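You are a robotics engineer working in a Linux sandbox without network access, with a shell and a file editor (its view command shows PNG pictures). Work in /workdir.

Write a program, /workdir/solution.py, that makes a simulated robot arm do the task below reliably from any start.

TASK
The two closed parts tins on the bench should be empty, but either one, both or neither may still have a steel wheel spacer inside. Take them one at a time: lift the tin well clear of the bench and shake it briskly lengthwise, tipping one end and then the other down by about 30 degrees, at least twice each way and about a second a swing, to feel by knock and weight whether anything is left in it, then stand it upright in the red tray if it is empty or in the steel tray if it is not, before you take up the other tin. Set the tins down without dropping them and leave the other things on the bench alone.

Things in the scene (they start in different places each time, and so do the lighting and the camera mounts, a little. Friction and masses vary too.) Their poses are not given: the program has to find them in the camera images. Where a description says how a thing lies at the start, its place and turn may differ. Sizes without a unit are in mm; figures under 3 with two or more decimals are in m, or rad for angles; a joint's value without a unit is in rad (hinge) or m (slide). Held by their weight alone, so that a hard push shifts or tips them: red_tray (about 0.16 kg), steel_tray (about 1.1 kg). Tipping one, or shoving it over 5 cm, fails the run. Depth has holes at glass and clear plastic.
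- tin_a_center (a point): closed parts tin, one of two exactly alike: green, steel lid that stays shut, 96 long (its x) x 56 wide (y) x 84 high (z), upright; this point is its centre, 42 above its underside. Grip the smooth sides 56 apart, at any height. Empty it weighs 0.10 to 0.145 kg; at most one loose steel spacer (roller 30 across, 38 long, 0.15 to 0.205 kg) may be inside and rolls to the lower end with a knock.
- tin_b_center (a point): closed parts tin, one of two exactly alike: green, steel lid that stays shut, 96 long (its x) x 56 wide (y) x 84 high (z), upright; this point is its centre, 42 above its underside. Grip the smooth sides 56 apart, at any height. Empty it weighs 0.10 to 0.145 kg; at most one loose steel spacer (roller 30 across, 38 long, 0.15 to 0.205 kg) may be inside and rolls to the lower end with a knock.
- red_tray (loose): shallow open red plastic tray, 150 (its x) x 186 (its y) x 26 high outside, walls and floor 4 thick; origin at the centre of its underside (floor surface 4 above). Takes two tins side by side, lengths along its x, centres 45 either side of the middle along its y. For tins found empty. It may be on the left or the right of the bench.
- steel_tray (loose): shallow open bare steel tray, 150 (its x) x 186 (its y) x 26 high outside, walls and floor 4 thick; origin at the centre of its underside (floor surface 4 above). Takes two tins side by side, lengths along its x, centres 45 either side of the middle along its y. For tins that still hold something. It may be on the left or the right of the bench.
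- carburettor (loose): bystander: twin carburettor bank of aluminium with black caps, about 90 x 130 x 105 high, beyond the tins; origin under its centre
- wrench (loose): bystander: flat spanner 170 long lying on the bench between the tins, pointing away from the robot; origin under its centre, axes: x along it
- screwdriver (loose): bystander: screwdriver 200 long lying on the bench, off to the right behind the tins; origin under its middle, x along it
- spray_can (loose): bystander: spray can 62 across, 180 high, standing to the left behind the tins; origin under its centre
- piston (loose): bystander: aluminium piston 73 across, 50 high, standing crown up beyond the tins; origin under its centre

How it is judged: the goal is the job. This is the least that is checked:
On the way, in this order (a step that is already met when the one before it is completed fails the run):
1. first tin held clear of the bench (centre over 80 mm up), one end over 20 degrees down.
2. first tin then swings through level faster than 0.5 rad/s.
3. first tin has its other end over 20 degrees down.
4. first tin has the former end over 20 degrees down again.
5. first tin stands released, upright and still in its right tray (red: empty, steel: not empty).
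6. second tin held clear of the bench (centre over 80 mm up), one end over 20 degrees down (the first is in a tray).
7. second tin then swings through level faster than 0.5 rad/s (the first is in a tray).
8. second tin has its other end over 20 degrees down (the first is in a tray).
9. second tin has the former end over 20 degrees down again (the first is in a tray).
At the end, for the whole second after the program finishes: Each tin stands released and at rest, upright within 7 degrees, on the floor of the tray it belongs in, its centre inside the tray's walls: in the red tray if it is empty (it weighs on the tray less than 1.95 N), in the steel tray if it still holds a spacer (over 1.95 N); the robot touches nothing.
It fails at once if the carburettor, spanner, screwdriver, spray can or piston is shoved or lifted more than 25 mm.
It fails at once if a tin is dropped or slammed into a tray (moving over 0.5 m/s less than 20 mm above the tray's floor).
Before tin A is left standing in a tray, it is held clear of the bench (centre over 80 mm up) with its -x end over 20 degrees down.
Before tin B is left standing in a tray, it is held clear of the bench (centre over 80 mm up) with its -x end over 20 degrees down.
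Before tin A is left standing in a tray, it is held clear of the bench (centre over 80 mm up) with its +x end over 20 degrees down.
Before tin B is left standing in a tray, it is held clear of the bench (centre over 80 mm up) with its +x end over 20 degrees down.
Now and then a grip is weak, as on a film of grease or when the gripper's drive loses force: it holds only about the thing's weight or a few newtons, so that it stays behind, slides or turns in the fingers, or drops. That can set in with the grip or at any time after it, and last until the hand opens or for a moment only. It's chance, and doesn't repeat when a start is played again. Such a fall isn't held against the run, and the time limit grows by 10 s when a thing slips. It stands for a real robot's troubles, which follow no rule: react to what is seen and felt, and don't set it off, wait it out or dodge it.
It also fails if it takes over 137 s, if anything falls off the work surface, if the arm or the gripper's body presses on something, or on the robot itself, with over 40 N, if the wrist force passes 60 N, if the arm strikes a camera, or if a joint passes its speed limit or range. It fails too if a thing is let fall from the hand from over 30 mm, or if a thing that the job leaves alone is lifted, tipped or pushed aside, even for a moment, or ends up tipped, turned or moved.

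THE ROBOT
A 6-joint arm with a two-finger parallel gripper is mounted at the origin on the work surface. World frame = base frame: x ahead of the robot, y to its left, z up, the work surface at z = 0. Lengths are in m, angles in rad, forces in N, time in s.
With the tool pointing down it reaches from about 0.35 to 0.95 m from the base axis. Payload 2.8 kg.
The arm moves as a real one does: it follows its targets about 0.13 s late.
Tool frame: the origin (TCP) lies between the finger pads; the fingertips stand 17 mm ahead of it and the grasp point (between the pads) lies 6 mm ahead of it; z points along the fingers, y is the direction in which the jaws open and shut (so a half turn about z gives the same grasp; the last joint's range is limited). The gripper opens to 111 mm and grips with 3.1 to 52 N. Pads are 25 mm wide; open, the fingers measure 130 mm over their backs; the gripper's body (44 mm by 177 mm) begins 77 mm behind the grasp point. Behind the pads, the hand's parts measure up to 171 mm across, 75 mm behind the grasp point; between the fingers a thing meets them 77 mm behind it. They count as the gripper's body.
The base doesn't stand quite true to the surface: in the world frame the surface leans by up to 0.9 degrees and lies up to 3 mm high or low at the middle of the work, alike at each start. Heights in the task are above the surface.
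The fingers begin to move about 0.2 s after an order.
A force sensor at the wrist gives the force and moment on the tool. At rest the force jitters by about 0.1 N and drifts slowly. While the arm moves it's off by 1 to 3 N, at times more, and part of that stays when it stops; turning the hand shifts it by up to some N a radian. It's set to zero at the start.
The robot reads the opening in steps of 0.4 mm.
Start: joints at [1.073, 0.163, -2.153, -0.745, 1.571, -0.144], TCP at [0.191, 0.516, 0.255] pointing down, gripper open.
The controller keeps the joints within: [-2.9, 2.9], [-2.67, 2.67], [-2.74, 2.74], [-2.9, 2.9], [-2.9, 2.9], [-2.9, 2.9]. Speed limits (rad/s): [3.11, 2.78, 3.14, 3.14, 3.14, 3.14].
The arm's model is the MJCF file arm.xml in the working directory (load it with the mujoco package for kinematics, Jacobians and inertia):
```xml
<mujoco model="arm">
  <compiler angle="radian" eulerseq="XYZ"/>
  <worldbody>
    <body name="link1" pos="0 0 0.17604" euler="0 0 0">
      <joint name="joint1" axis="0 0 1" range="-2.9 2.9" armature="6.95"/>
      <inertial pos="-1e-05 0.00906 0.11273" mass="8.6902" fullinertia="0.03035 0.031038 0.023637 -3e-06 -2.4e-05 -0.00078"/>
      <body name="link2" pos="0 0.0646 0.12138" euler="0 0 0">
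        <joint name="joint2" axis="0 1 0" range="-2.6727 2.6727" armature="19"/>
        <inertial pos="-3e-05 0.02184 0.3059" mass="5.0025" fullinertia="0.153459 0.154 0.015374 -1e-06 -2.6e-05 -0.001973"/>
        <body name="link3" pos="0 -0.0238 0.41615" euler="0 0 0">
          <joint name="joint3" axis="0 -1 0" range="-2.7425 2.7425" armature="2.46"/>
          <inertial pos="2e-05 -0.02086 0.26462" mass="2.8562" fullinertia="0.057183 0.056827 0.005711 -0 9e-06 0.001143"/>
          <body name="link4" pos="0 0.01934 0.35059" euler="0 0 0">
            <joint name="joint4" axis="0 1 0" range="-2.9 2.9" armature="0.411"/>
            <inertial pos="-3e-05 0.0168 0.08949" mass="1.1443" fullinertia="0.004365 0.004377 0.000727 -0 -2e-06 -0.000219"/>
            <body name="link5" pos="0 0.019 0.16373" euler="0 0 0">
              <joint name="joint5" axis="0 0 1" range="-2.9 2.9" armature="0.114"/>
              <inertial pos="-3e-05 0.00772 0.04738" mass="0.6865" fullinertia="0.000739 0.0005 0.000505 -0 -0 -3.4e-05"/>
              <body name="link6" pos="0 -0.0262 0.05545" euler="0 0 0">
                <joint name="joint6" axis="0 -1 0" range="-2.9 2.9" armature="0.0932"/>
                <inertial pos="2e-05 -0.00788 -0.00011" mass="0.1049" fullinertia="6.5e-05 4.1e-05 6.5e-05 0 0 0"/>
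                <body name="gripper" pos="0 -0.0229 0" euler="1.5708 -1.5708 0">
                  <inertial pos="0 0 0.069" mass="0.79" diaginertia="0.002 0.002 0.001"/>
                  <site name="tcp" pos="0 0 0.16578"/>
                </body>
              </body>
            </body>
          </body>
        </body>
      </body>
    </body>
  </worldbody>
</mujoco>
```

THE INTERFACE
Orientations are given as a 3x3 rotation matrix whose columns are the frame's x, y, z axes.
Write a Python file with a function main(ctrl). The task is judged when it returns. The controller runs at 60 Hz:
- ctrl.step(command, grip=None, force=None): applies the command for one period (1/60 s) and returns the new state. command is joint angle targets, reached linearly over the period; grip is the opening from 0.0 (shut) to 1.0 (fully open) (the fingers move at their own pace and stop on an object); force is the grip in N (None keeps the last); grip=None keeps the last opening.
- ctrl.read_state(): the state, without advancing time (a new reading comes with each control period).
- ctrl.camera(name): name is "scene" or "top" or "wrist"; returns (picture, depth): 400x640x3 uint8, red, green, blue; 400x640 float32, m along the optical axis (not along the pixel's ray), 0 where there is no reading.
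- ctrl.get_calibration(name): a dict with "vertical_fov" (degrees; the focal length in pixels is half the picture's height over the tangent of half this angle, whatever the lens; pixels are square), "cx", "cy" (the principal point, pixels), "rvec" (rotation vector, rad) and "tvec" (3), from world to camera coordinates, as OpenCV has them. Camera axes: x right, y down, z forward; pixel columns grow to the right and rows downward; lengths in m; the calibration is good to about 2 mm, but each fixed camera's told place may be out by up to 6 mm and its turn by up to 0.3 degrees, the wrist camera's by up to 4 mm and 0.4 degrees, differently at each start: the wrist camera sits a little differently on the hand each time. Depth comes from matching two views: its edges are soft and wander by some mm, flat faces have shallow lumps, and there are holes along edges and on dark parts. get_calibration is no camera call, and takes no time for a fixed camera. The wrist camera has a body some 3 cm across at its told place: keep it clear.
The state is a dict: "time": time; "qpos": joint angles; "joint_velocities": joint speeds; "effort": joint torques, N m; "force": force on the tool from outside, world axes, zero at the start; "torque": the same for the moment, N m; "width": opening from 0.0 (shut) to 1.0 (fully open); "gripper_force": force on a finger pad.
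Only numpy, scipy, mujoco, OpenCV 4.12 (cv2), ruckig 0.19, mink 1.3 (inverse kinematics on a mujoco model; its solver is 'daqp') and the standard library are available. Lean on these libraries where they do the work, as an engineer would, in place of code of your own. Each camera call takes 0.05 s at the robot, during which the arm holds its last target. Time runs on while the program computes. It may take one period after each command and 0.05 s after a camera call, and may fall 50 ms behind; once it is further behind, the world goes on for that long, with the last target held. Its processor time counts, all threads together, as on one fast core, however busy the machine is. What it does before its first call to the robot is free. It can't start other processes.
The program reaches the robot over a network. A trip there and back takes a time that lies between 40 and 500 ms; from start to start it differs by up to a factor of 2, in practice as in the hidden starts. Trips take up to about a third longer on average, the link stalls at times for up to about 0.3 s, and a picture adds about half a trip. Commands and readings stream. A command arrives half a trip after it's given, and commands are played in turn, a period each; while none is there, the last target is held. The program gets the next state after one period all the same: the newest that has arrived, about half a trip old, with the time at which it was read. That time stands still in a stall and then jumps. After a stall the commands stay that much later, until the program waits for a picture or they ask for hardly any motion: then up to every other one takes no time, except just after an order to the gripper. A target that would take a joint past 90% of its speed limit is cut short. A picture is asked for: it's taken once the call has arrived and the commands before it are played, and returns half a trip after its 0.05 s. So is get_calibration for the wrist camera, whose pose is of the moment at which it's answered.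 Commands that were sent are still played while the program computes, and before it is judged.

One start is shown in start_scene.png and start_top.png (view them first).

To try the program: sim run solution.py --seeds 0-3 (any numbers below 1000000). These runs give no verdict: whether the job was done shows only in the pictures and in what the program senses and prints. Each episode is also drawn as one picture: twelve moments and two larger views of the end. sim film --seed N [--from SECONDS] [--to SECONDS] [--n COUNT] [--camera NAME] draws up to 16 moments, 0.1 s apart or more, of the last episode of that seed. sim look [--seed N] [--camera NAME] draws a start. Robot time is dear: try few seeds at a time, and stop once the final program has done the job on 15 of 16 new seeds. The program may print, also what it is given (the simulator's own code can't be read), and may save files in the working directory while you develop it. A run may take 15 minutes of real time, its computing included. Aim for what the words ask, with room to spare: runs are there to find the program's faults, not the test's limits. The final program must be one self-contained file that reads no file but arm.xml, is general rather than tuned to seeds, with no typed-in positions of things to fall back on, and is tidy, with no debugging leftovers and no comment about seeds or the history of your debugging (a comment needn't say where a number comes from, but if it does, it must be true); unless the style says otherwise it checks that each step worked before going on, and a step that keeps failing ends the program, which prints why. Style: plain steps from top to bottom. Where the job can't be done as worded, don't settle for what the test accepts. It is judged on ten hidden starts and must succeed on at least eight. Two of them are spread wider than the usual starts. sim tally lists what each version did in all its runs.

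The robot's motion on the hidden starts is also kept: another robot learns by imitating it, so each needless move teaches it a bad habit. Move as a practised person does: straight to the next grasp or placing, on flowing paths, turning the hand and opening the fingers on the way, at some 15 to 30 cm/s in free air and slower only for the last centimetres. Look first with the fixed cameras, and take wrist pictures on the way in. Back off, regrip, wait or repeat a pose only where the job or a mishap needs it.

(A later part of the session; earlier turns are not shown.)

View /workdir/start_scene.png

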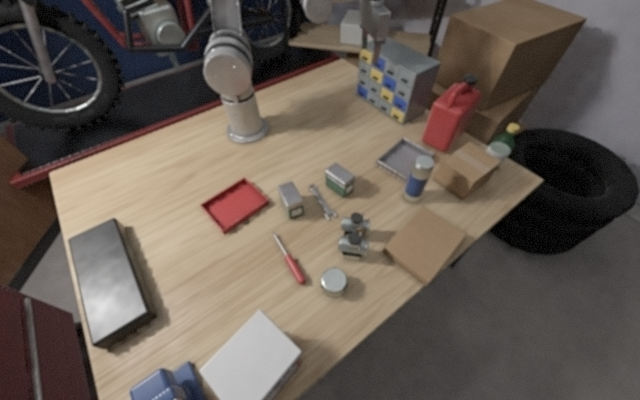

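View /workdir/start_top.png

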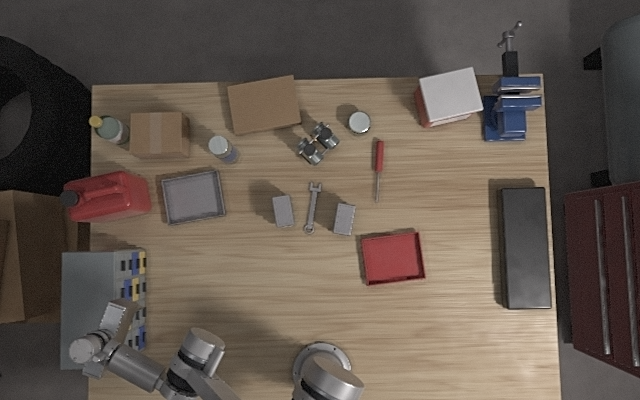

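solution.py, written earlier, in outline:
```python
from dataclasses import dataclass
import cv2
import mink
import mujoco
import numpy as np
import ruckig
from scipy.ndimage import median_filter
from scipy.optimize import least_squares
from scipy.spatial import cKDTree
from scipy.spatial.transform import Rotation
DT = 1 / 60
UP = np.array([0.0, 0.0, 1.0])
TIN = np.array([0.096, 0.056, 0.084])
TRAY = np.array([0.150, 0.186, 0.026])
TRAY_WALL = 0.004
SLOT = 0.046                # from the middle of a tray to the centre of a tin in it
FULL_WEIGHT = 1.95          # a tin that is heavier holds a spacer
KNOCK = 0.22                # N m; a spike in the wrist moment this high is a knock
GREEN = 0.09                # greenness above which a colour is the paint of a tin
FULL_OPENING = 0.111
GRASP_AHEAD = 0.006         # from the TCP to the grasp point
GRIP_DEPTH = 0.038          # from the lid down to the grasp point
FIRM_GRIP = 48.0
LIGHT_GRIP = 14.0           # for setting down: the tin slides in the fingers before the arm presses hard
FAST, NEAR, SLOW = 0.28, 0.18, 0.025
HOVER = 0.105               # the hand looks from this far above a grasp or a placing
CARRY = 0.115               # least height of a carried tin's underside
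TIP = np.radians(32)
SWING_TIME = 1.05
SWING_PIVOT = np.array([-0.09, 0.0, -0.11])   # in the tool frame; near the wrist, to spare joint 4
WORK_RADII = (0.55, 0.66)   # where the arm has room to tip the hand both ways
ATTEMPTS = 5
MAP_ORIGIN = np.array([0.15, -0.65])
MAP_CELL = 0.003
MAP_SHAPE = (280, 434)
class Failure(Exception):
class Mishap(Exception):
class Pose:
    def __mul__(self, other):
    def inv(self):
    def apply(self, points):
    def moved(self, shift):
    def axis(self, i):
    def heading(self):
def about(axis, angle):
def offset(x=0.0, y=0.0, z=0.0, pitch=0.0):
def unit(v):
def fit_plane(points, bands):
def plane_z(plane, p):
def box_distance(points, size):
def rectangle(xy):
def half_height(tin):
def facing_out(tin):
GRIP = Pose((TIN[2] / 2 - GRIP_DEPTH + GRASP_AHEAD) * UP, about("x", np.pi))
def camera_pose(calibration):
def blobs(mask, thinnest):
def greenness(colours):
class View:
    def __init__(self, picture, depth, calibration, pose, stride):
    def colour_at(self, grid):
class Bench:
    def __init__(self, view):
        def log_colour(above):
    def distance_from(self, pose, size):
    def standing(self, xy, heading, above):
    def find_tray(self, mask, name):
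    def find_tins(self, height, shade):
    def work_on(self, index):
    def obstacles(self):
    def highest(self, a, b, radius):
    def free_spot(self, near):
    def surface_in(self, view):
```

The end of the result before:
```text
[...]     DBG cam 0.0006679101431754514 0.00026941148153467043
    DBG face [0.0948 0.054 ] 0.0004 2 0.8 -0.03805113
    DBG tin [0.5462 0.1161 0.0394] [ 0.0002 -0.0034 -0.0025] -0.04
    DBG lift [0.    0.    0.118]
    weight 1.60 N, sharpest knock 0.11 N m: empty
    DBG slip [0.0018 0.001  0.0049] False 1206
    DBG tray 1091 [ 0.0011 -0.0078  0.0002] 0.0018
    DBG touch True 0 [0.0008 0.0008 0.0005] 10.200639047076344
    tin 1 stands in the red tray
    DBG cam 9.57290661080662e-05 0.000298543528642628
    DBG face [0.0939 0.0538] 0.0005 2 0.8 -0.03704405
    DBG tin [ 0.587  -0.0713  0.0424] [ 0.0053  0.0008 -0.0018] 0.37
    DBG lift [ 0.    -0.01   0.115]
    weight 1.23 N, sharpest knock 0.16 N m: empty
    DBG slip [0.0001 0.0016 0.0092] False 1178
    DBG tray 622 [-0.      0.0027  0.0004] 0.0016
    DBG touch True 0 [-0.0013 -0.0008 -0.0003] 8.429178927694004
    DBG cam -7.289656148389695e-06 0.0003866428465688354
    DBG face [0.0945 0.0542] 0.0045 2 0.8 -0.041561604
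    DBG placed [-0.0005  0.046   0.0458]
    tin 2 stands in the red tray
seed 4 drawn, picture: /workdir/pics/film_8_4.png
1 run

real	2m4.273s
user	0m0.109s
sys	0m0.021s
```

```bash
cd /workdir; python dev/plot.py 4; cat > dev/t5.py <<'E'
import pickle,numpy as np,sys,mujoco
np.set_printoptions(precision=2,suppress=True,linewidth=200)
M=mujoco.MjModel.from_xml_path('arm.xml');D=mujoco.MjData(M)
def fk(q): D.qpos[:]=q; mujoco.mj_kinematics(M,D); return np.r_[D.site_xpos[0],D.site_xmat[0]]
for sd in sys.argv[1:]:
  L=pickle.load(open(f'dev/log_{sd}.pkl','rb'))
  S=[s[3] for s in L['steps']]; g=lambda k:np.array([s[k] for s in S]); F=g('force')[:,2]; V=np.linalg.norm(g('joint_velocities'),axis=1); V=np.convolve(V,np.ones(8)/8)[:len(V)]
  X=np.array([fk(q) for q in g('qpos')]); pit=np.degrees(np.arccos(-X[:,11].clip(-1,1))); gf=g('gripper_force')
  w=lambda a,b:np.average(F[a:b],weights=1/(.1+V[a:b])**2)
  for k in np.nonzero((gf[1:]>20)&(gf[:-1]<=20))[0]:
    t=k+np.nonzero(pit[k:k+500]>1.5)[0]
    if len(t)<100: continue
    a,b=t[0],t[-1]; e=k+np.argmax(gf[k+1:]<20)
    print(sd,'hover %.2f desc %.2f preclose %.2f | heft %.2f shake %.2f (plain %.2f) carry %.2f trayhover %.2f'%(w(k-150,k-95),w(k-95,k-35),w(k-35,k-10),w(a-35,a-5),w(a,b),F[a:b].mean(),w(b,e-30),w(e-30,e+10)))
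E
python dev/t5.py 1 2 3 4
```

View /workdir/dev/p.png

View /workdir/pics/film_8_4.png

```text
1 hover 0.14 desc 0.31 preclose 0.07 | heft -1.18 shake -0.97 (plain -0.94) carry -1.19 trayhover -1.30
1 hover -0.01 desc 0.27 preclose 0.06 | heft -2.80 shake -2.69 (plain -2.72) carry -2.65 trayhover -2.93
2 hover 0.20 desc 0.35 preclose -0.06 | heft -1.36 shake -0.99 (plain -1.04) carry -0.54 trayhover -1.38
2 hover 0.11 desc 0.20 preclose 0.26 | heft -3.42 shake -3.01 (plain -3.42) carry -3.00 trayhover -3.13
3 hover -0.08 desc -0.20 preclose -0.04 | heft -3.52 shake -3.30 (plain -3.56) carry -3.63 trayhover -3.44
3 hover -0.23 desc -0.09 preclose -0.21 | heft -1.41 shake -1.27 (plain -1.72) carry -1.01 trayhover -1.45
4 hover 0.26 desc 0.29 preclose 0.09 | heft -1.39 shake -1.01 (plain -1.44) carry -1.41 trayhover -1.29
4 hover 0.05 desc 0.23 preclose 0.09 | heft -1.01 shake -0.80 (plain -1.12) carry -1.00 trayhover -1.13
```

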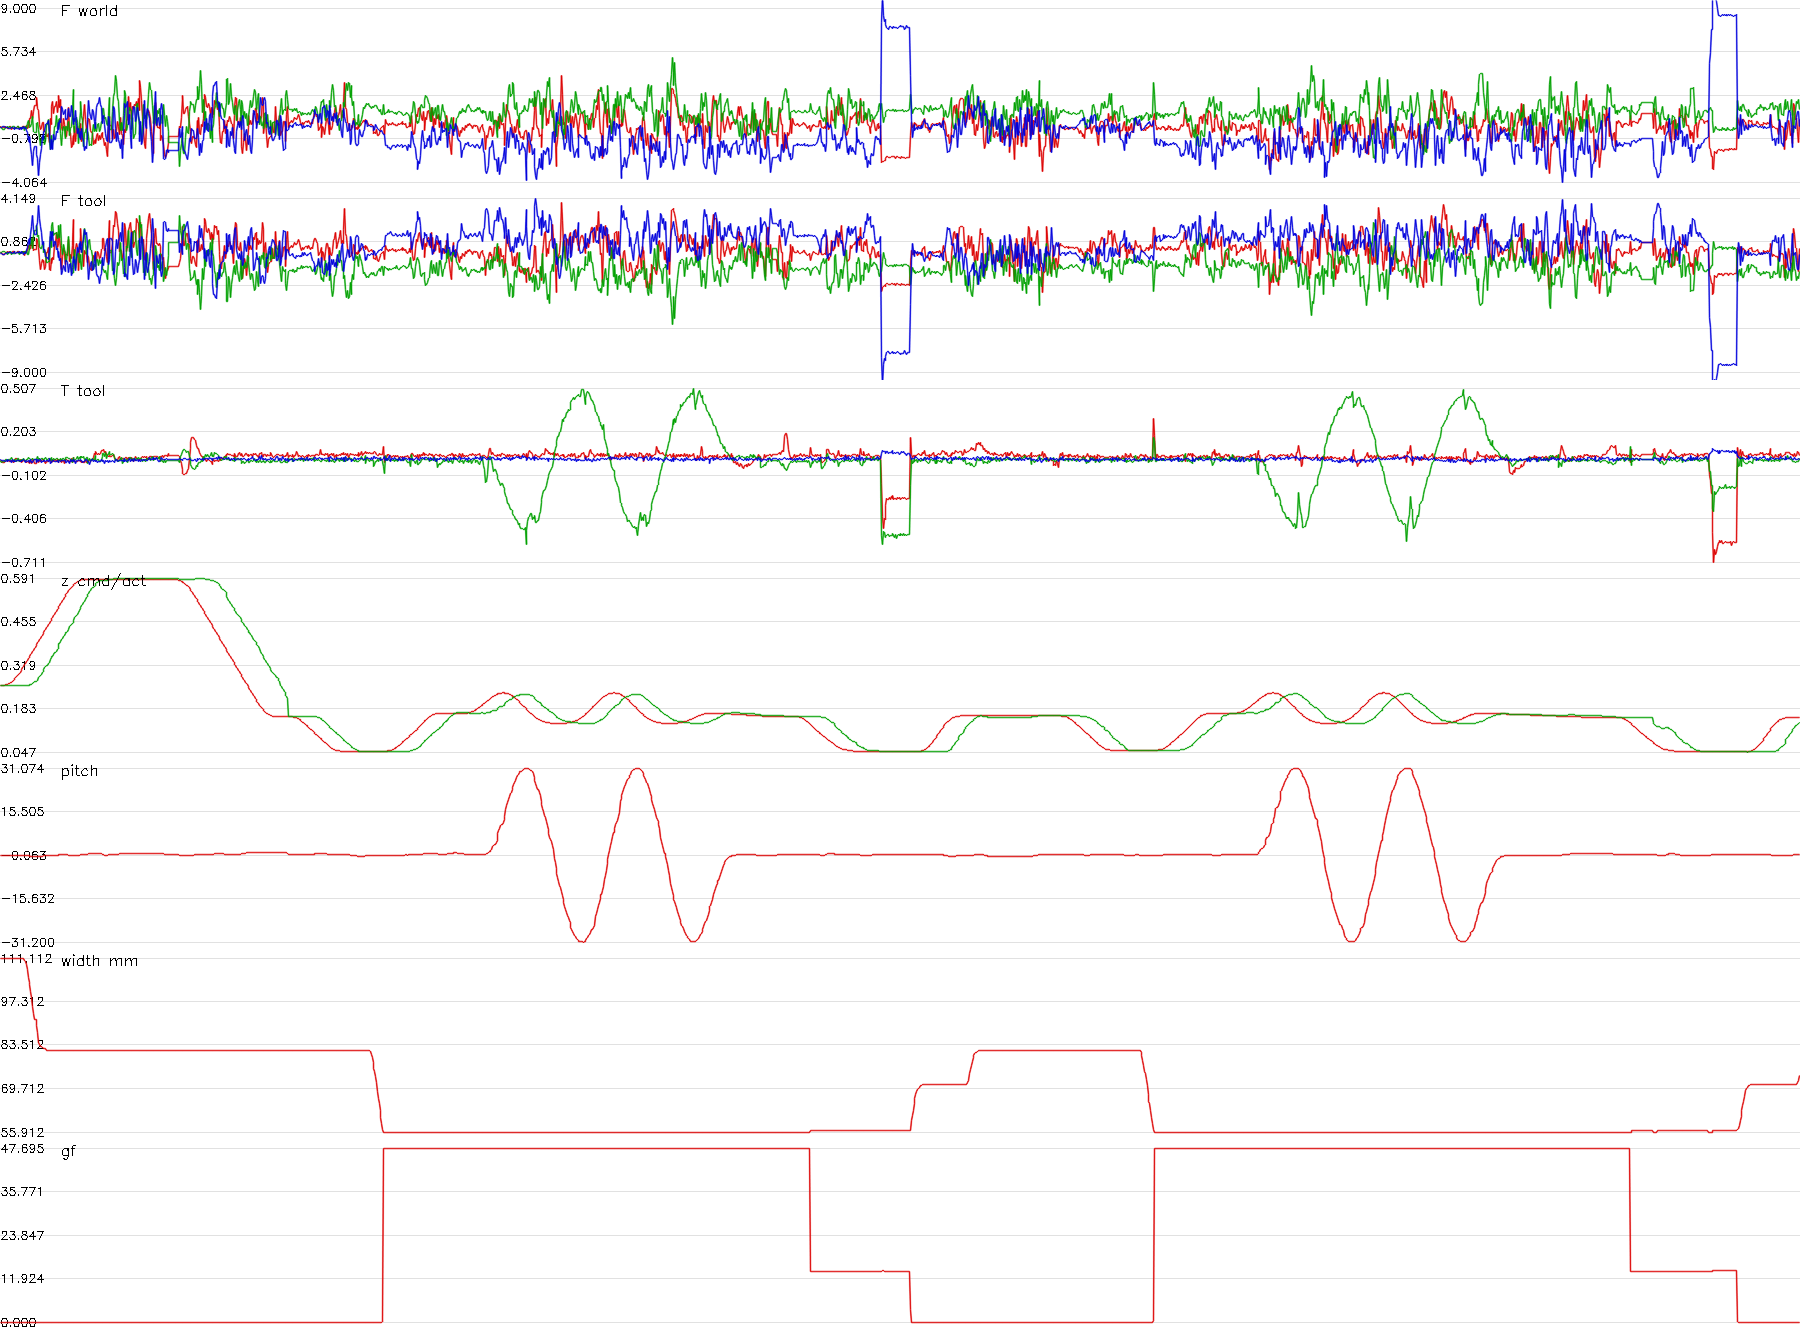

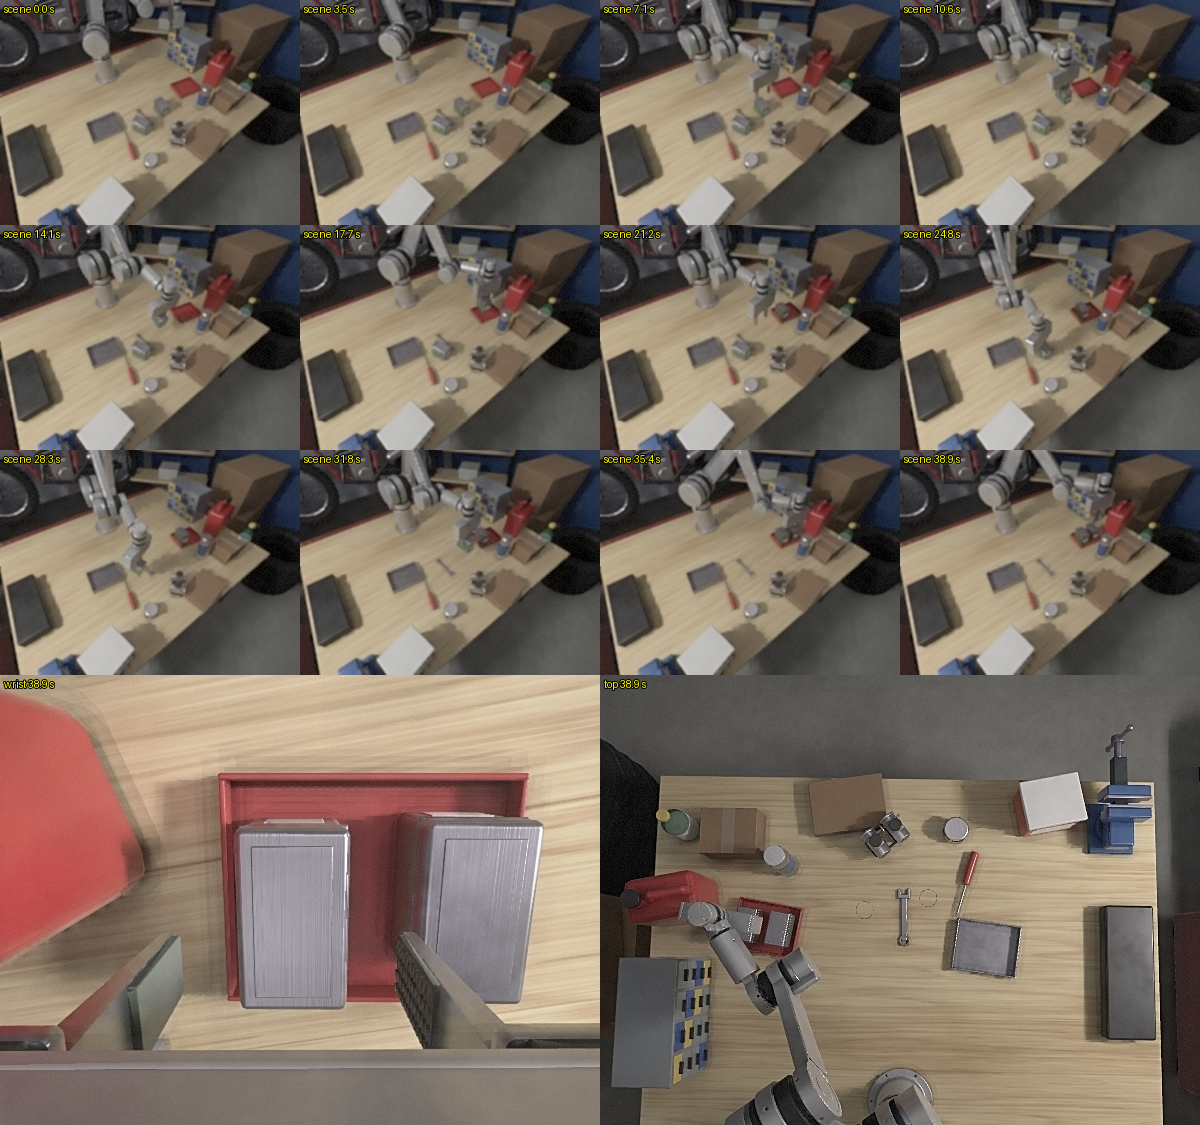

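```bash
cd /workdir; cat > dev/t6.py <<'E'
import sys; sys.path.insert(0,'.')
from solution import *
import pickle
exec(open('dev/t4.py').read().split('for sd')[0])
L=pickle.load(open(f'dev/log_4.pkl','rb')); c=C(L); r=Robot(c); b=Bench(r.look_from_top()); c.k=-1; v=r.look()
P=r.hand.inv().apply(v.points); z=v.points[:,2]; print(r.hand.p)
for lo in (.02,.06,.1,.12,.14,.16,.18,.2):
    k=(z>lo)&(z<lo+.02)&(P[:,1]<-.075)&(np.abs(P[:,0])<.04); print(lo,np.percentile(P[k,1],98) if k.any() else None)
T=b.things; k=(T[:,2]>.12)&(np.abs(T[:,0]-r.hand.p[0])<.1)&(T[:,1]>.3); print(np.sort(np.linalg.norm(T[k,:2]-r.hand.p[:2],axis=1))[:5],T[k,2].max())
E
python dev/t6.py
cat >> dev/t5.py <<'E'
    tt=g('time'); u=np.r_[True,np.diff(tt)>0]; wd=g('width')*.111
    for e0 in (.1,.04,.015):
      def W(m): m=m&u; return np.average(F[m],weights=1/(e0+V[m])**2)
      i=np.arange(len(F)); print('     ',e0,'%.2f'%(W((i>k-170)&(i<k)&(wd>.068))-W((i>a-60)&(i<b-25)&(pit<16))),'%.2f'%(W((i>k-40)&(i<k)&(wd>.068))-W((i>a-60)&(i<b-25)&(pit<16))),'%.2f'%(W((i>k-40)&(i<k)&(wd>.068))-W((i>a-60)&(i<b-25))),end='')
    print()
E
python dev/t5.py 1 2 3 4
```

```text
DBG [0.006, 0.022, 0.098, 0.256, 0.889]
DBG cam 0.0007315674680926122 0.0003865320006227746
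[0.4967212  0.44764738 0.15321792]
0.02 -0.09656468277338287
0.06 -0.09702563818429805
0.1 -0.09782972035769873
0.12 -0.09790755314663475
0.14 -0.09841672475982408
0.16 -0.0985384089043953
0.18 -0.07989537448437604
0.2 None
[0.10130247 0.10331281 0.10542806 0.10562614 0.10702533] 0.24712584912776947
1 hover 0.14 desc 0.31 preclose 0.07 | heft -1.18 shake -0.97 (plain -0.94) carry -1.19 trayhover -1.30
      0.1 1.54 1.41 1.35      0.04 1.51 1.43 1.40      0.015 1.46 1.40 1.39
1 hover -0.01 desc 0.27 preclose 0.06 | heft -2.80 shake -2.69 (plain -2.72) carry -2.65 trayhover -2.93
      0.1 3.09 3.00 2.96      0.04 3.03 2.95 2.94      0.015 2.98 2.90 2.90
2 hover 0.20 desc 0.35 preclose -0.06 | heft -1.36 shake -0.99 (plain -1.04) carry -0.54 trayhover -1.38
      0.1 1.64 1.40 1.33      0.04 1.64 1.42 1.39      0.015 1.60 1.38 1.38
2 hover 0.11 desc 0.20 preclose 0.26 | heft -3.42 shake -3.01 (plain -3.42) carry -3.00 trayhover -3.13
      0.1 3.64 3.67 3.55      0.04 3.62 3.72 3.64      0.015 3.59 3.72 3.68
3 hover -0.08 desc -0.20 preclose -0.04 | heft -3.52 shake -3.30 (plain -3.56) carry -3.63 trayhover -3.44
      0.1 3.52 3.55 3.47      0.04 3.46 3.49 3.46      0.015 3.42 3.42 3.41
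3 hover -0.23 desc -0.09 preclose -0.21 | heft -1.41 shake -1.27 (plain -1.72) carry -1.01 trayhover -1.45
      0.1 1.32 1.21 1.19      0.04 1.27 1.19 1.18      0.015 1.20 1.14 1.14
4 hover 0.26 desc 0.29 preclose 0.09 | heft -1.39 shake -1.01 (plain -1.44) carry -1.41 trayhover -1.29
      0.1 1.62 1.47 1.40      0.04 1.56 1.45 1.42      0.015 1.51 1.41 1.40
4 hover 0.05 desc 0.23 preclose 0.09 | heft -1.01 shake -0.80 (plain -1.12) carry -1.00 trayhover -1.13
      0.1 1.20 1.15 1.09      0.04 1.14 1.09 1.06      0.015 1.09 1.04 1.03
```

```bash
cd /workdir; for s in $(seq 10 57); do sim look --seed $s --camera top >/dev/null; done; python -c "
import cv2,numpy as np
ims=[cv2.putText(cv2.imread(f'pics/look_{i}.png')[60:310,60:500].copy(),str(i),(200,240),0,.7,(0,0,0),2) for i in range(10,58)]
for k in (0,1): cv2.imwrite(f'dev/m{k}.png',np.vstack([np.hstack(ims[i:i+4]) for i in range(24*k,24*k+24,4)]))"
```

View /workdir/dev/m0.png

View /workdir/dev/m1.png

```text
[ WARN:0@0.301] global loadsave.cpp:275 findDecoder imread_('pics/look_55.png'): can't open/read file: check file path/integrity
Traceback (most recent call last):
  File "<string>", line 3, in <module>
    ims=[cv2.putText(cv2.imread(f'pics/look_{i}.png')[60:310,60:500].copy(),str(i),(200,240),0,.7,(0,0,0),2) for i in range(10,58)]
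                     ~~~~~~~~~~~~~~~~~~~~~~~~~~~~~~~~^^^^^^^^^^^^^^^
TypeError: 'NoneType' object is not subscriptable
```

```text
The path /workdir/dev/m0.png does not exist. Please provide a valid path.
```

```text
The path /workdir/dev/m1.png does not exist. Please provide a valid path.
```

```bash
cd /workdir; ls pics | tr '\n' ' '; sim look --seed 58 --camera top; python -c "
import cv2,numpy as np,os
ims=[cv2.putText(cv2.imread(f'pics/look_{i}.png')[60:310,60:500].copy(),str(i+3),(200,240),0,.7,(0,0,0),2) for i in range(7,55)]
for k in (0,1): cv2.imwrite(f'dev/m{k}.png',np.vstack([np.hstack(ims[i:i+4]) for i in range(24*k,24*k+24,4)]))"
```

View /workdir/dev/m0.png

View /workdir/dev/m1.png

```text
film_3_0.png film_4_1.png film_5_1.png film_6_2.png film_7_3.png film_8_4.png look_1.png look_10.png look_11.png look_12.png look_13.png look_14.png look_15.png look_16.png look_17.png look_18.png look_19.png look_2.png look_20.png look_21.png look_22.png look_23.png look_24.png look_25.png look_26.png look_27.png look_28.png look_29.png look_3.png look_30.png look_31.png look_32.png look_33.png look_34.png look_35.png look_36.png look_37.png look_38.png look_39.png look_4.png look_40.png look_41.png look_42.png look_43.png look_44.png look_45.png look_46.png look_47.png look_48.png look_49.png look_5.png look_50.png look_51.png look_52.png look_53.png look_54.png look_6.png look_7.png look_8.png look_9.png picture: /workdir/pics/look_55.png
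```

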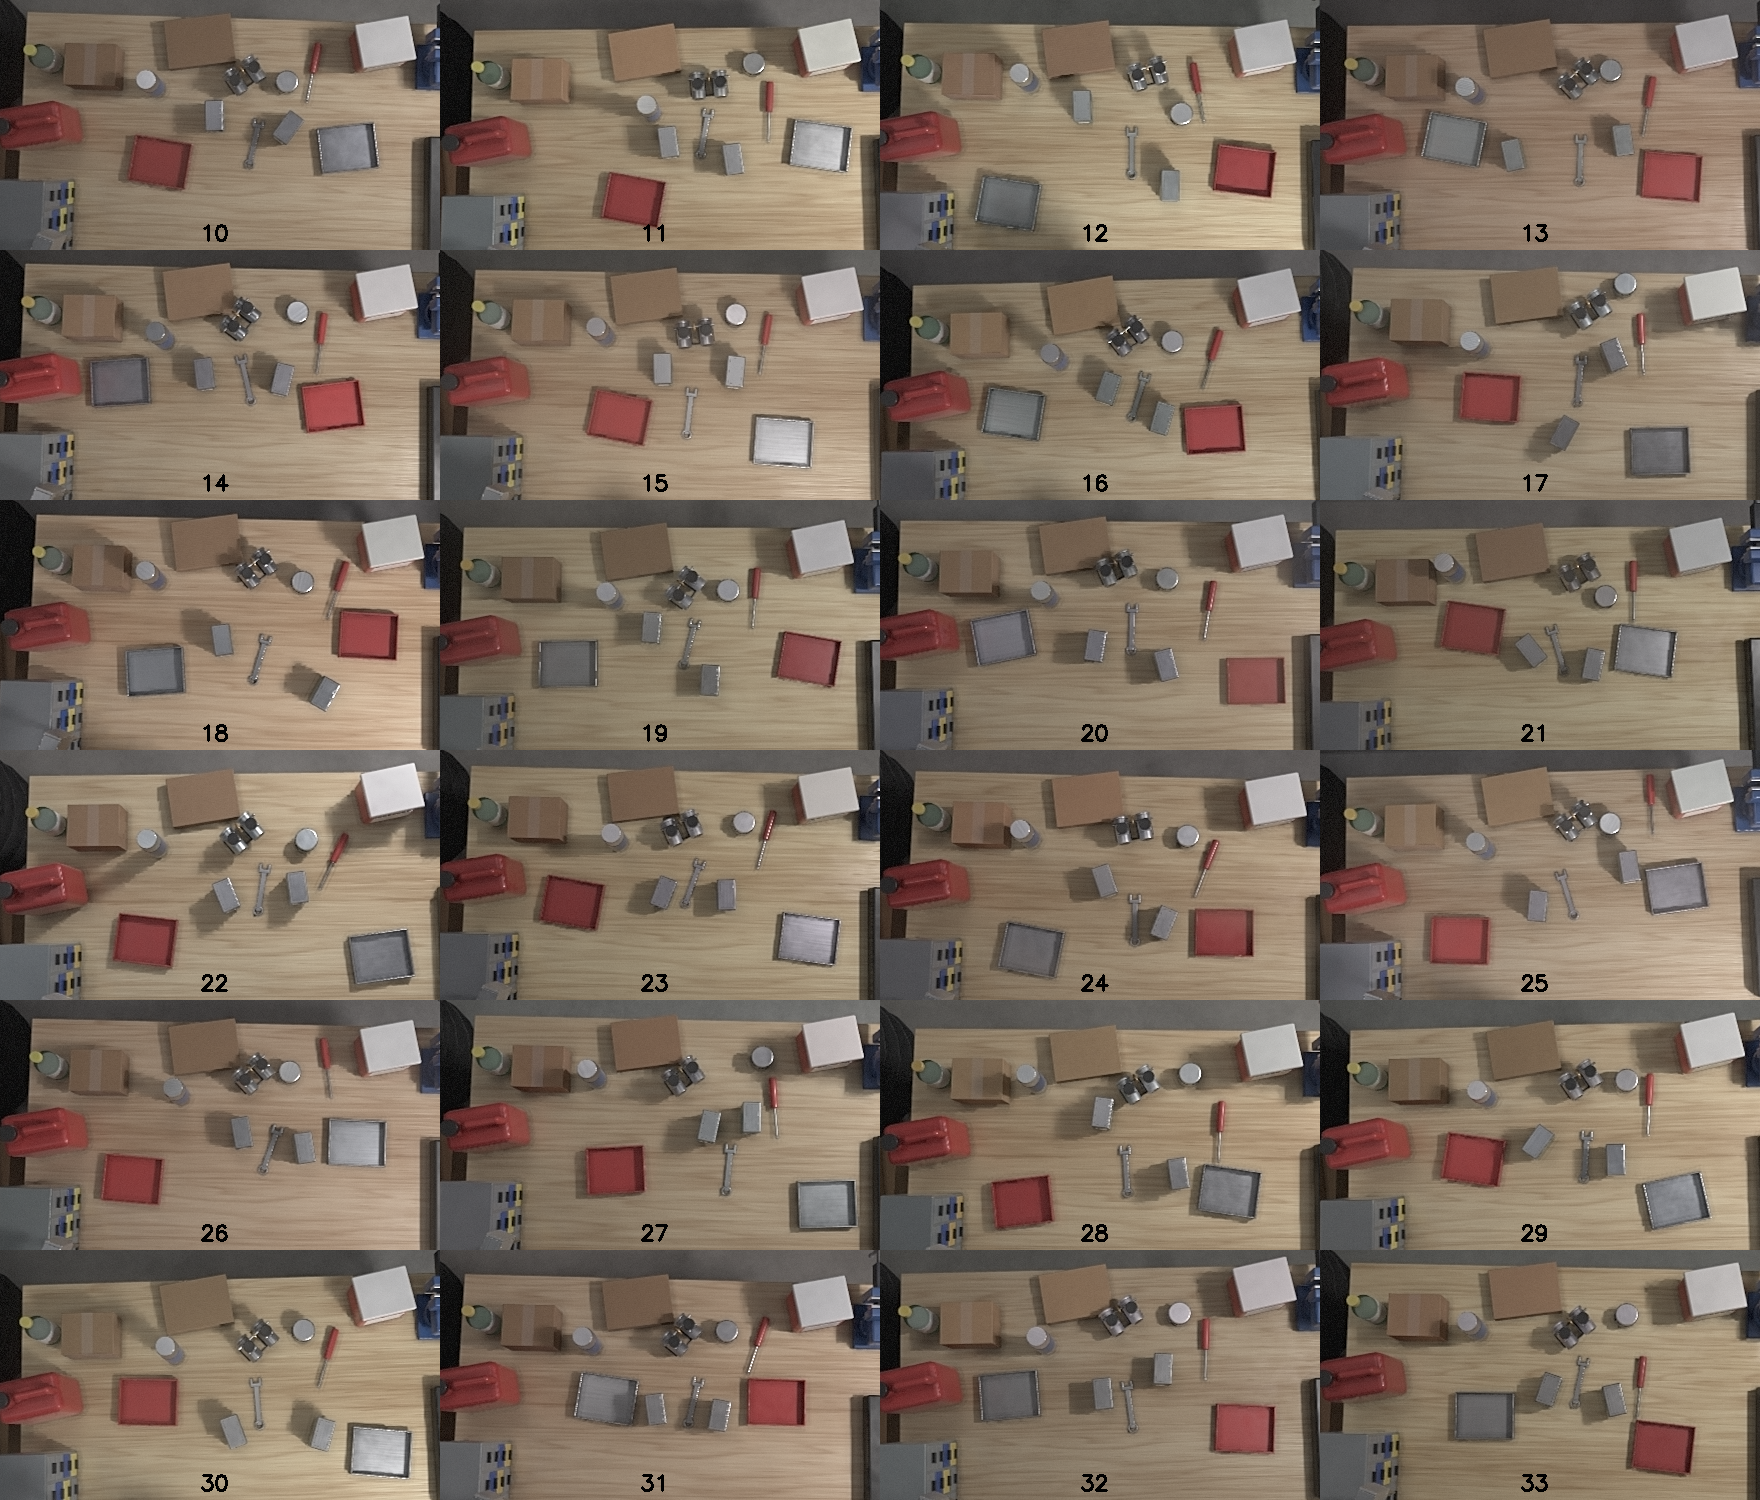

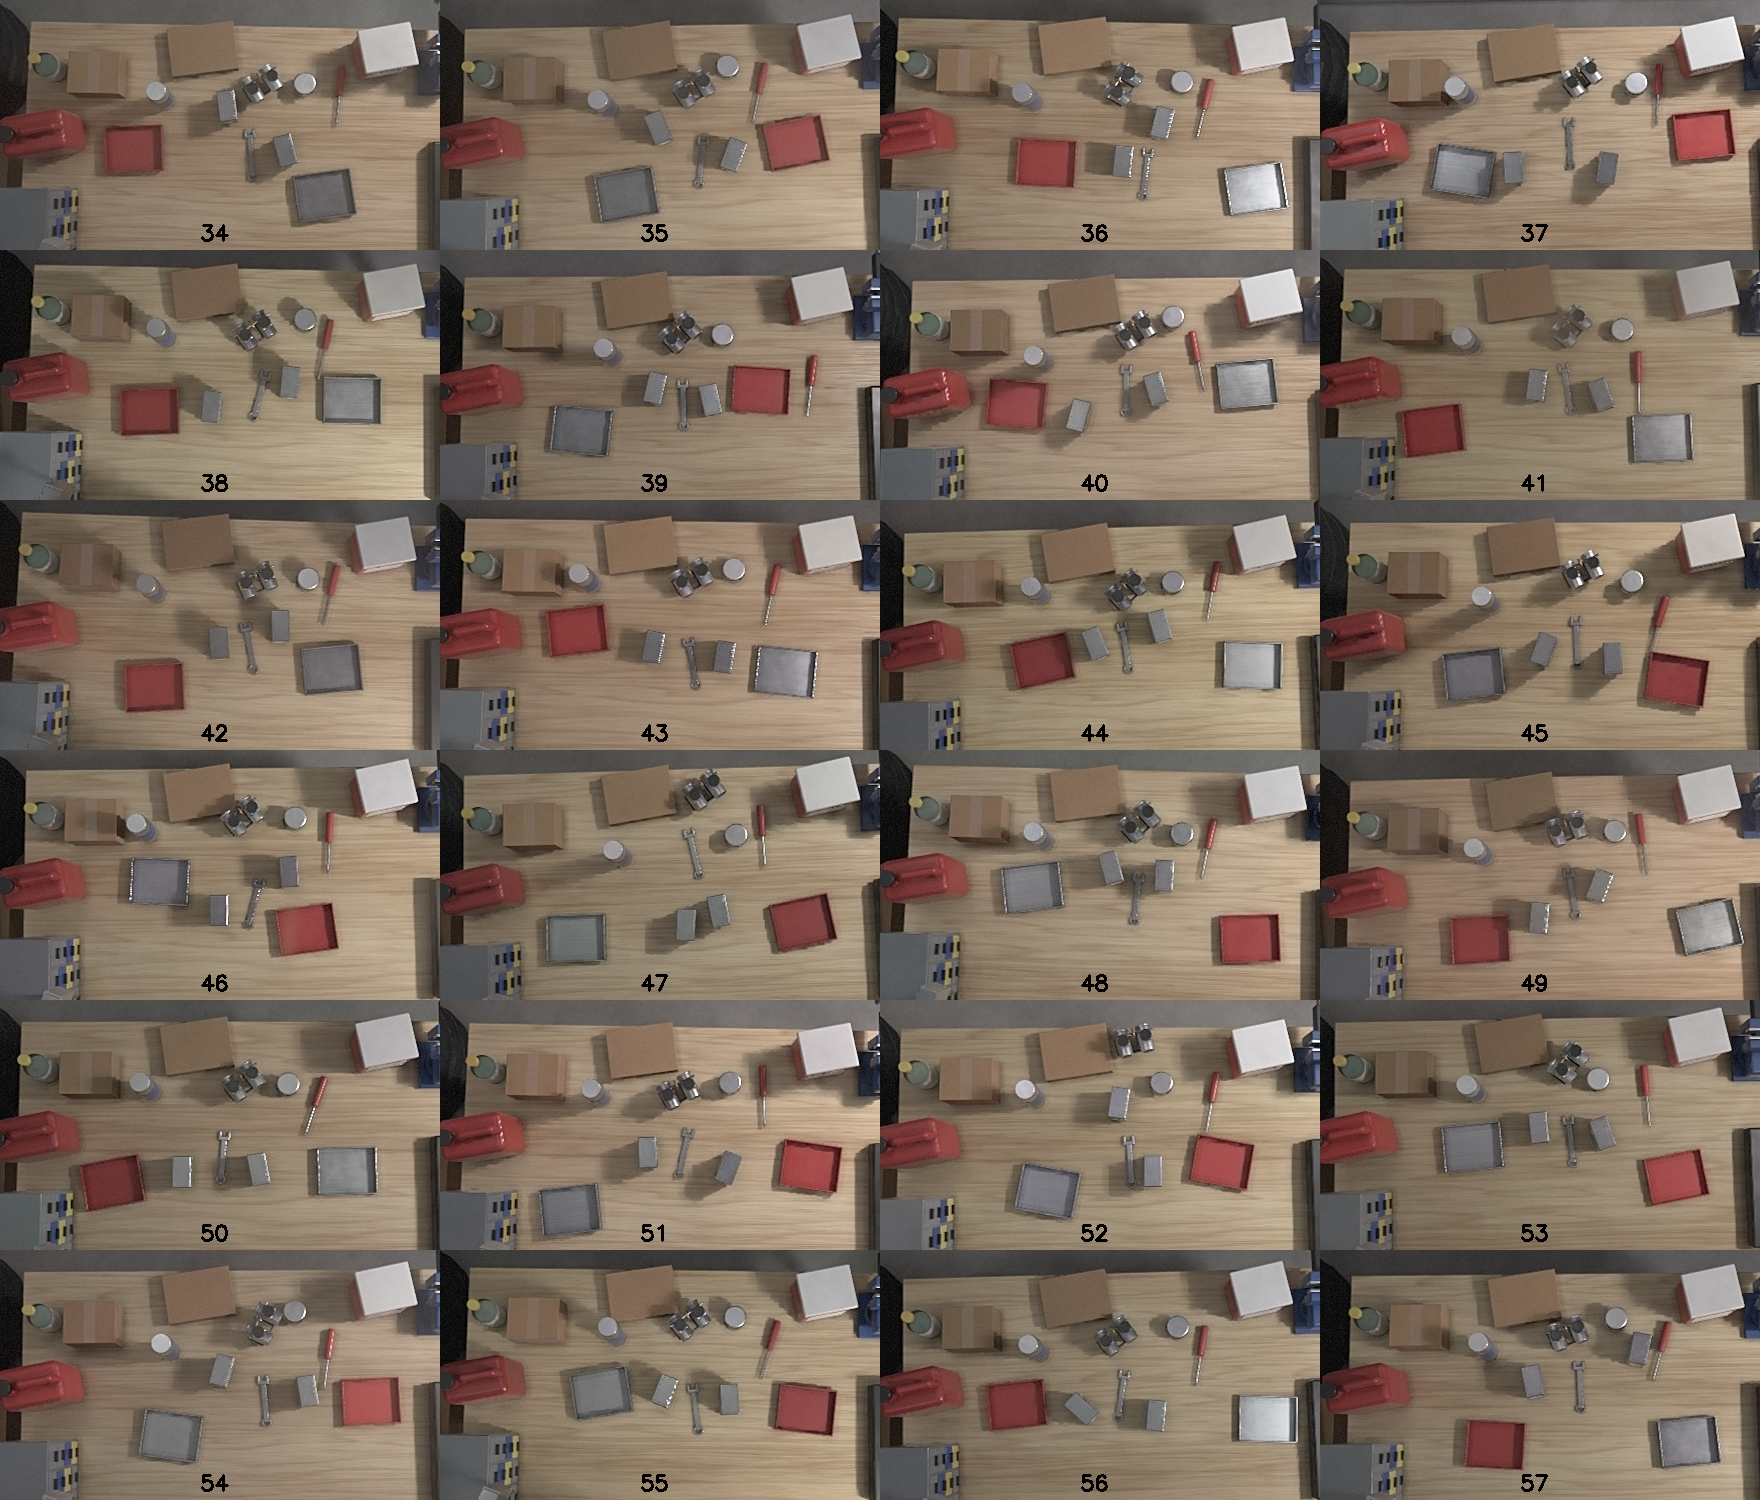

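```bash
cd /workdir; cat > dev/t7.py <<'E'
import pickle,numpy as np,sys,mujoco
np.set_printoptions(precision=1,suppress=True,linewidth=250)
M=mujoco.MjModel.from_xml_path('arm.xml');D=mujoco.MjData(M)
def fk(q): D.qpos[:]=q; mujoco.mj_kinematics(M,D); return D.site_xpos[0].copy()
for sd in sys.argv[1:]:
  L=pickle.load(open(f'dev/log_{sd}.pkl','rb'))
  S=[s[3] for s in L['steps']]; g=lambda k:np.array([s[k] for s in S]); F=g('force')[:,2]
  X=np.array([fk(q) for q in g('qpos')]);C=np.array([fk(s[0]) for s in L['steps']]); gf=g('gripper_force')
  for k in np.nonzero((gf[1:]>20)&(gf[:-1]<=20))[0]: print(sd,'grasp err',(X[k]-C[k])*1e3)
  for k in np.nonzero((gf[1:]<5)&(gf[:-1]>=5))[0]:
    print(sd,'z',((X[k-70:k:3,2]-C[k,2])*1e3)); print('  F',F[k-70:k:3])
E
python dev/t7.py 1 2 3 4
```

```text
1 grasp err [-2.5 -0.5 -2.9]
1 grasp err [-0.6 -0.2 -1.9]
1 z [47.3 42.1 37.9 29.4 24.1 18.  12.8  8.3  6.   4.8  3.9  3.2  1.9  1.6  1.6  1.6  1.6  1.6  1.6  1.6  1.6  1.6  1.6  1.6]
  F [-1.5 -0.9 -1.5 -0.2 -1.  -2.3 -1.5 -1.8 -1.6 -1.4 -1.1 -0.5 -1.5 16.4 14.3 13.5 13.4 13.3 13.3 13.3 13.3 13.3 13.3 13.4]
1 z [4.4 4.  2.6 2.1 2.2 2.1 2.1 2.1 2.1 2.1 2.4 2.4 2.2 2.1 2.1 2.1 2.  1.9 1.9 1.8 1.8 1.8 1.8 1.8]
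  F [-2.7 -2.6 -2.8 -0.  -0.4 -0.5 -0.5 -0.4 -0.5 -1.3 -2.8 -2.6 -0.6  1.   1.6  1.9  3.2  5.7 13.1 21.7 24.  23.7 23.2 23.1]
2 grasp err [-2.2 -0.3 -1.9]
2 grasp err [-0.3 -0.1 -1.2]
2 z [43.  38.4 30.2 25.9 17.8 14.3  8.9  7.   5.   3.8  2.8  1.9  1.4  1.5  1.5  1.5  1.5  1.5  1.5  1.5  1.5  1.5  1.5  1.5]
  F [-1.  -0.7 -0.7 -1.3 -0.7 -1.7 -1.8 -0.9 -1.7 -1.8 -1.4 -0.9 16.2 15.6 14.1 14.1 14.  14.  14.  14.  14.  14.1 14.  14.1]
2 z [40.8 35.6 28.2 21.9 18.8 11.1  7.2  5.7  4.4  3.2  3.   2.4  1.6  1.5  1.5  1.5  1.5  1.5  1.5  1.5  1.5  1.5  1.6  1.5]
  F [-2.7 -3.2 -3.3 -3.2 -3.8 -4.4 -4.4 -3.7 -4.2 -2.8 -2.9 -3.2 -0.3  6.   6.6  5.9  5.8  5.8  5.8  5.8  5.8  5.8  5.7  5.8]
3 grasp err [-2.6 -0.1 -2.3]
3 grasp err [-0.5 -0.7 -1.4]
3 z [93.  88.4 78.9 70.4 61.1 53.8 47.1 40.7 35.4 29.1 24.8 15.8 11.   8.3  5.3  5.   5.   4.8  4.5  4.2  4.2  4.1  4.1  4.1]
  F [-2.7 -1.8 -2.6 -3.4 -2.3 -3.5 -4.1 -3.3 -3.7 -3.  -2.9 -4.  -3.4 -3.8  4.4 11.9 14.8 16.5 18.2 23.4 25.8 25.2 25.1 25.2]
3 z [51.5 46.2 37.8 31.5 25.1 18.9 14.4  9.3  6.6  5.   4.5  3.8  3.1  2.2  1.1  0.7  0.5  0.5  0.6  0.7  0.8  0.6  0.4  0.2]
  F [-1.8 -0.8 -1.1 -0.2 -0.1 -1.9 -1.2 -1.9 -1.6 -1.  -0.8 -1.3 -1.6 -1.1  1.4  1.3  0.9  0.3 -0.8 -1.1 -1.3 -1.6  0.9  0.9]
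4 grasp err [-1.  -0.2 -0.9]
4 grasp err [-0.7 -1.2 -1.8]
4 z [43.3 37.  30.7 27.5 18.  13.5 11.1  5.8  4.4  3.6  3.   2.7  2.   1.5  1.5  1.5  1.5  1.5  1.5  1.5  1.5  1.5  1.5  1.5]
  F [-1.5 -1.4 -1.8 -0.9 -0.9 -1.1 -1.6 -2.1 -2.6 -1.9 -1.3 -0.8 -0.9  9.9  8.1  7.5  7.6  7.5  7.6  7.5  7.6  7.6  7.7  7.5]
4 z [59.3 48.7 40.2 32.6 27.1 22.9 15.2 11.1  6.   3.7  2.6  2.1  1.5  0.8  0.7  0.7  0.7  0.7  0.7  0.7  0.7  0.7  0.7  0.7]
  F [-0.9 -0.9 -0.4 -1.4 -1.4 -1.5 -1.8 -2.5 -1.5 -1.3 -1.2 -0.8 -0.8  4.9  7.4  9.6  9.   8.4  8.5  8.5  8.4  8.5  8.4  8.4]
```

```bash
cd /workdir; cat > dev/t6.py <<'E'
import sys; sys.path.insert(0,'.')
from solution import *
import pickle
exec(open('dev/t4.py').read().split('for sd')[0])
for sd in (1,2,3,4):
  L=pickle.load(open(f'dev/log_{sd}.pkl','rb')); c=C(L); r=Robot(c); b=Bench(r.look_from_top())
  for k in range(1,len(L['pics'])):
    c.k=k; r.wait=lambda *a:0; r.held_width=.056; v=r.look(); pl=b.surface_in(v); s=''
    for n,t in b.trays.items():
        P=v.points; m=(box_distance(t.inv().apply(P)[:,:2],TRAY[:2])<-.02)&(P[:,2]<.02)
        if m.sum()>200: s+=' %s %.4f'%(n,np.median(P[m,2]-plane_z(pl,P[m])))
    print(sd,k,r.hand.p.round(3),pl.round(4),plane_z(pl,r.hand.p).round(4),s,np.abs(L['pics'][k][2]['joint_velocities']).max().round(3))
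E
python dev/t6.py | grep -v DBG
```

```text
1 1 [0.58  0.131 0.154] [ 0.0049 -0.0136 -0.0006] 0.0005  red 0.0040 0.008
1 2 [0.421 0.219 0.153] [ 0.0065 -0.0141 -0.0011] -0.0014  red 0.0040 0.004
1 3 [ 0.595 -0.095  0.155] [ 0.005  -0.0118 -0.0001] 0.004  steel 0.0039 0.003
1 4 [ 0.396 -0.242  0.158] [ 0.0052 -0.0118 -0.0004] 0.0046  steel 0.0038 0.007
1 5 [ 0.399 -0.248  0.165] [ 0.0035 -0.0104  0.    ] 0.004  steel 0.0039 0.005
2 1 [0.571 0.101 0.166] [ 0.0064 -0.018  -0.0023] -0.0005  red 0.0040 0.007
2 2 [0.457 0.286 0.162] [ 0.0085 -0.0192 -0.0013] -0.0029  red 0.0040 0.017
2 3 [ 0.575 -0.098  0.167] [ 0.0055 -0.0165 -0.0028] 0.002  steel 0.0038 0.006
2 4 [ 0.529 -0.249  0.172] [ 0.0025 -0.0142 -0.0019] 0.003  steel 0.0039 0.009
2 5 [ 0.52  -0.249  0.163] [ 0.0057 -0.0163 -0.0023] 0.0047  steel 0.0039 0.006
3 1 [0.515 0.039 0.161] [ 0.0055 -0.0111  0.    ] 0.0024  red 0.0039 steel 0.0039 0.009
3 2 [0.521 0.298 0.158] [ 0.0063 -0.0124  0.0003] -0.0001  steel 0.0038 0.006
3 3 [ 0.554 -0.087  0.161] [ 0.0055 -0.0107  0.001 ] 0.005  0.004
3 4 [ 0.35  -0.197  0.166] [ 0.0044 -0.0091  0.0011] 0.0044  red 0.0040 0.008
3 5 [ 0.351 -0.192  0.165] [ 0.0013 -0.0076  0.0017] 0.0036  red 0.0040 0.006
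4 1 [0.547 0.12  0.158] [ 0.005  -0.0138 -0.0041] -0.0031  red 0.0040 0.014
4 2 [0.481 0.362 0.157] [ 0.007  -0.0148 -0.0039] -0.0059  red 0.0040 0.006
4 3 [ 0.581 -0.072  0.159] [ 0.003  -0.0136 -0.0028] -0.0001  0.007
4 4 [0.498 0.444 0.155] [ 0.0064 -0.0147 -0.0038] -0.0072  red 0.0041 0.008
4 5 [0.497 0.448 0.153] [ 0.0063 -0.0146 -0.0039] -0.0073  red 0.0041 0.002
```

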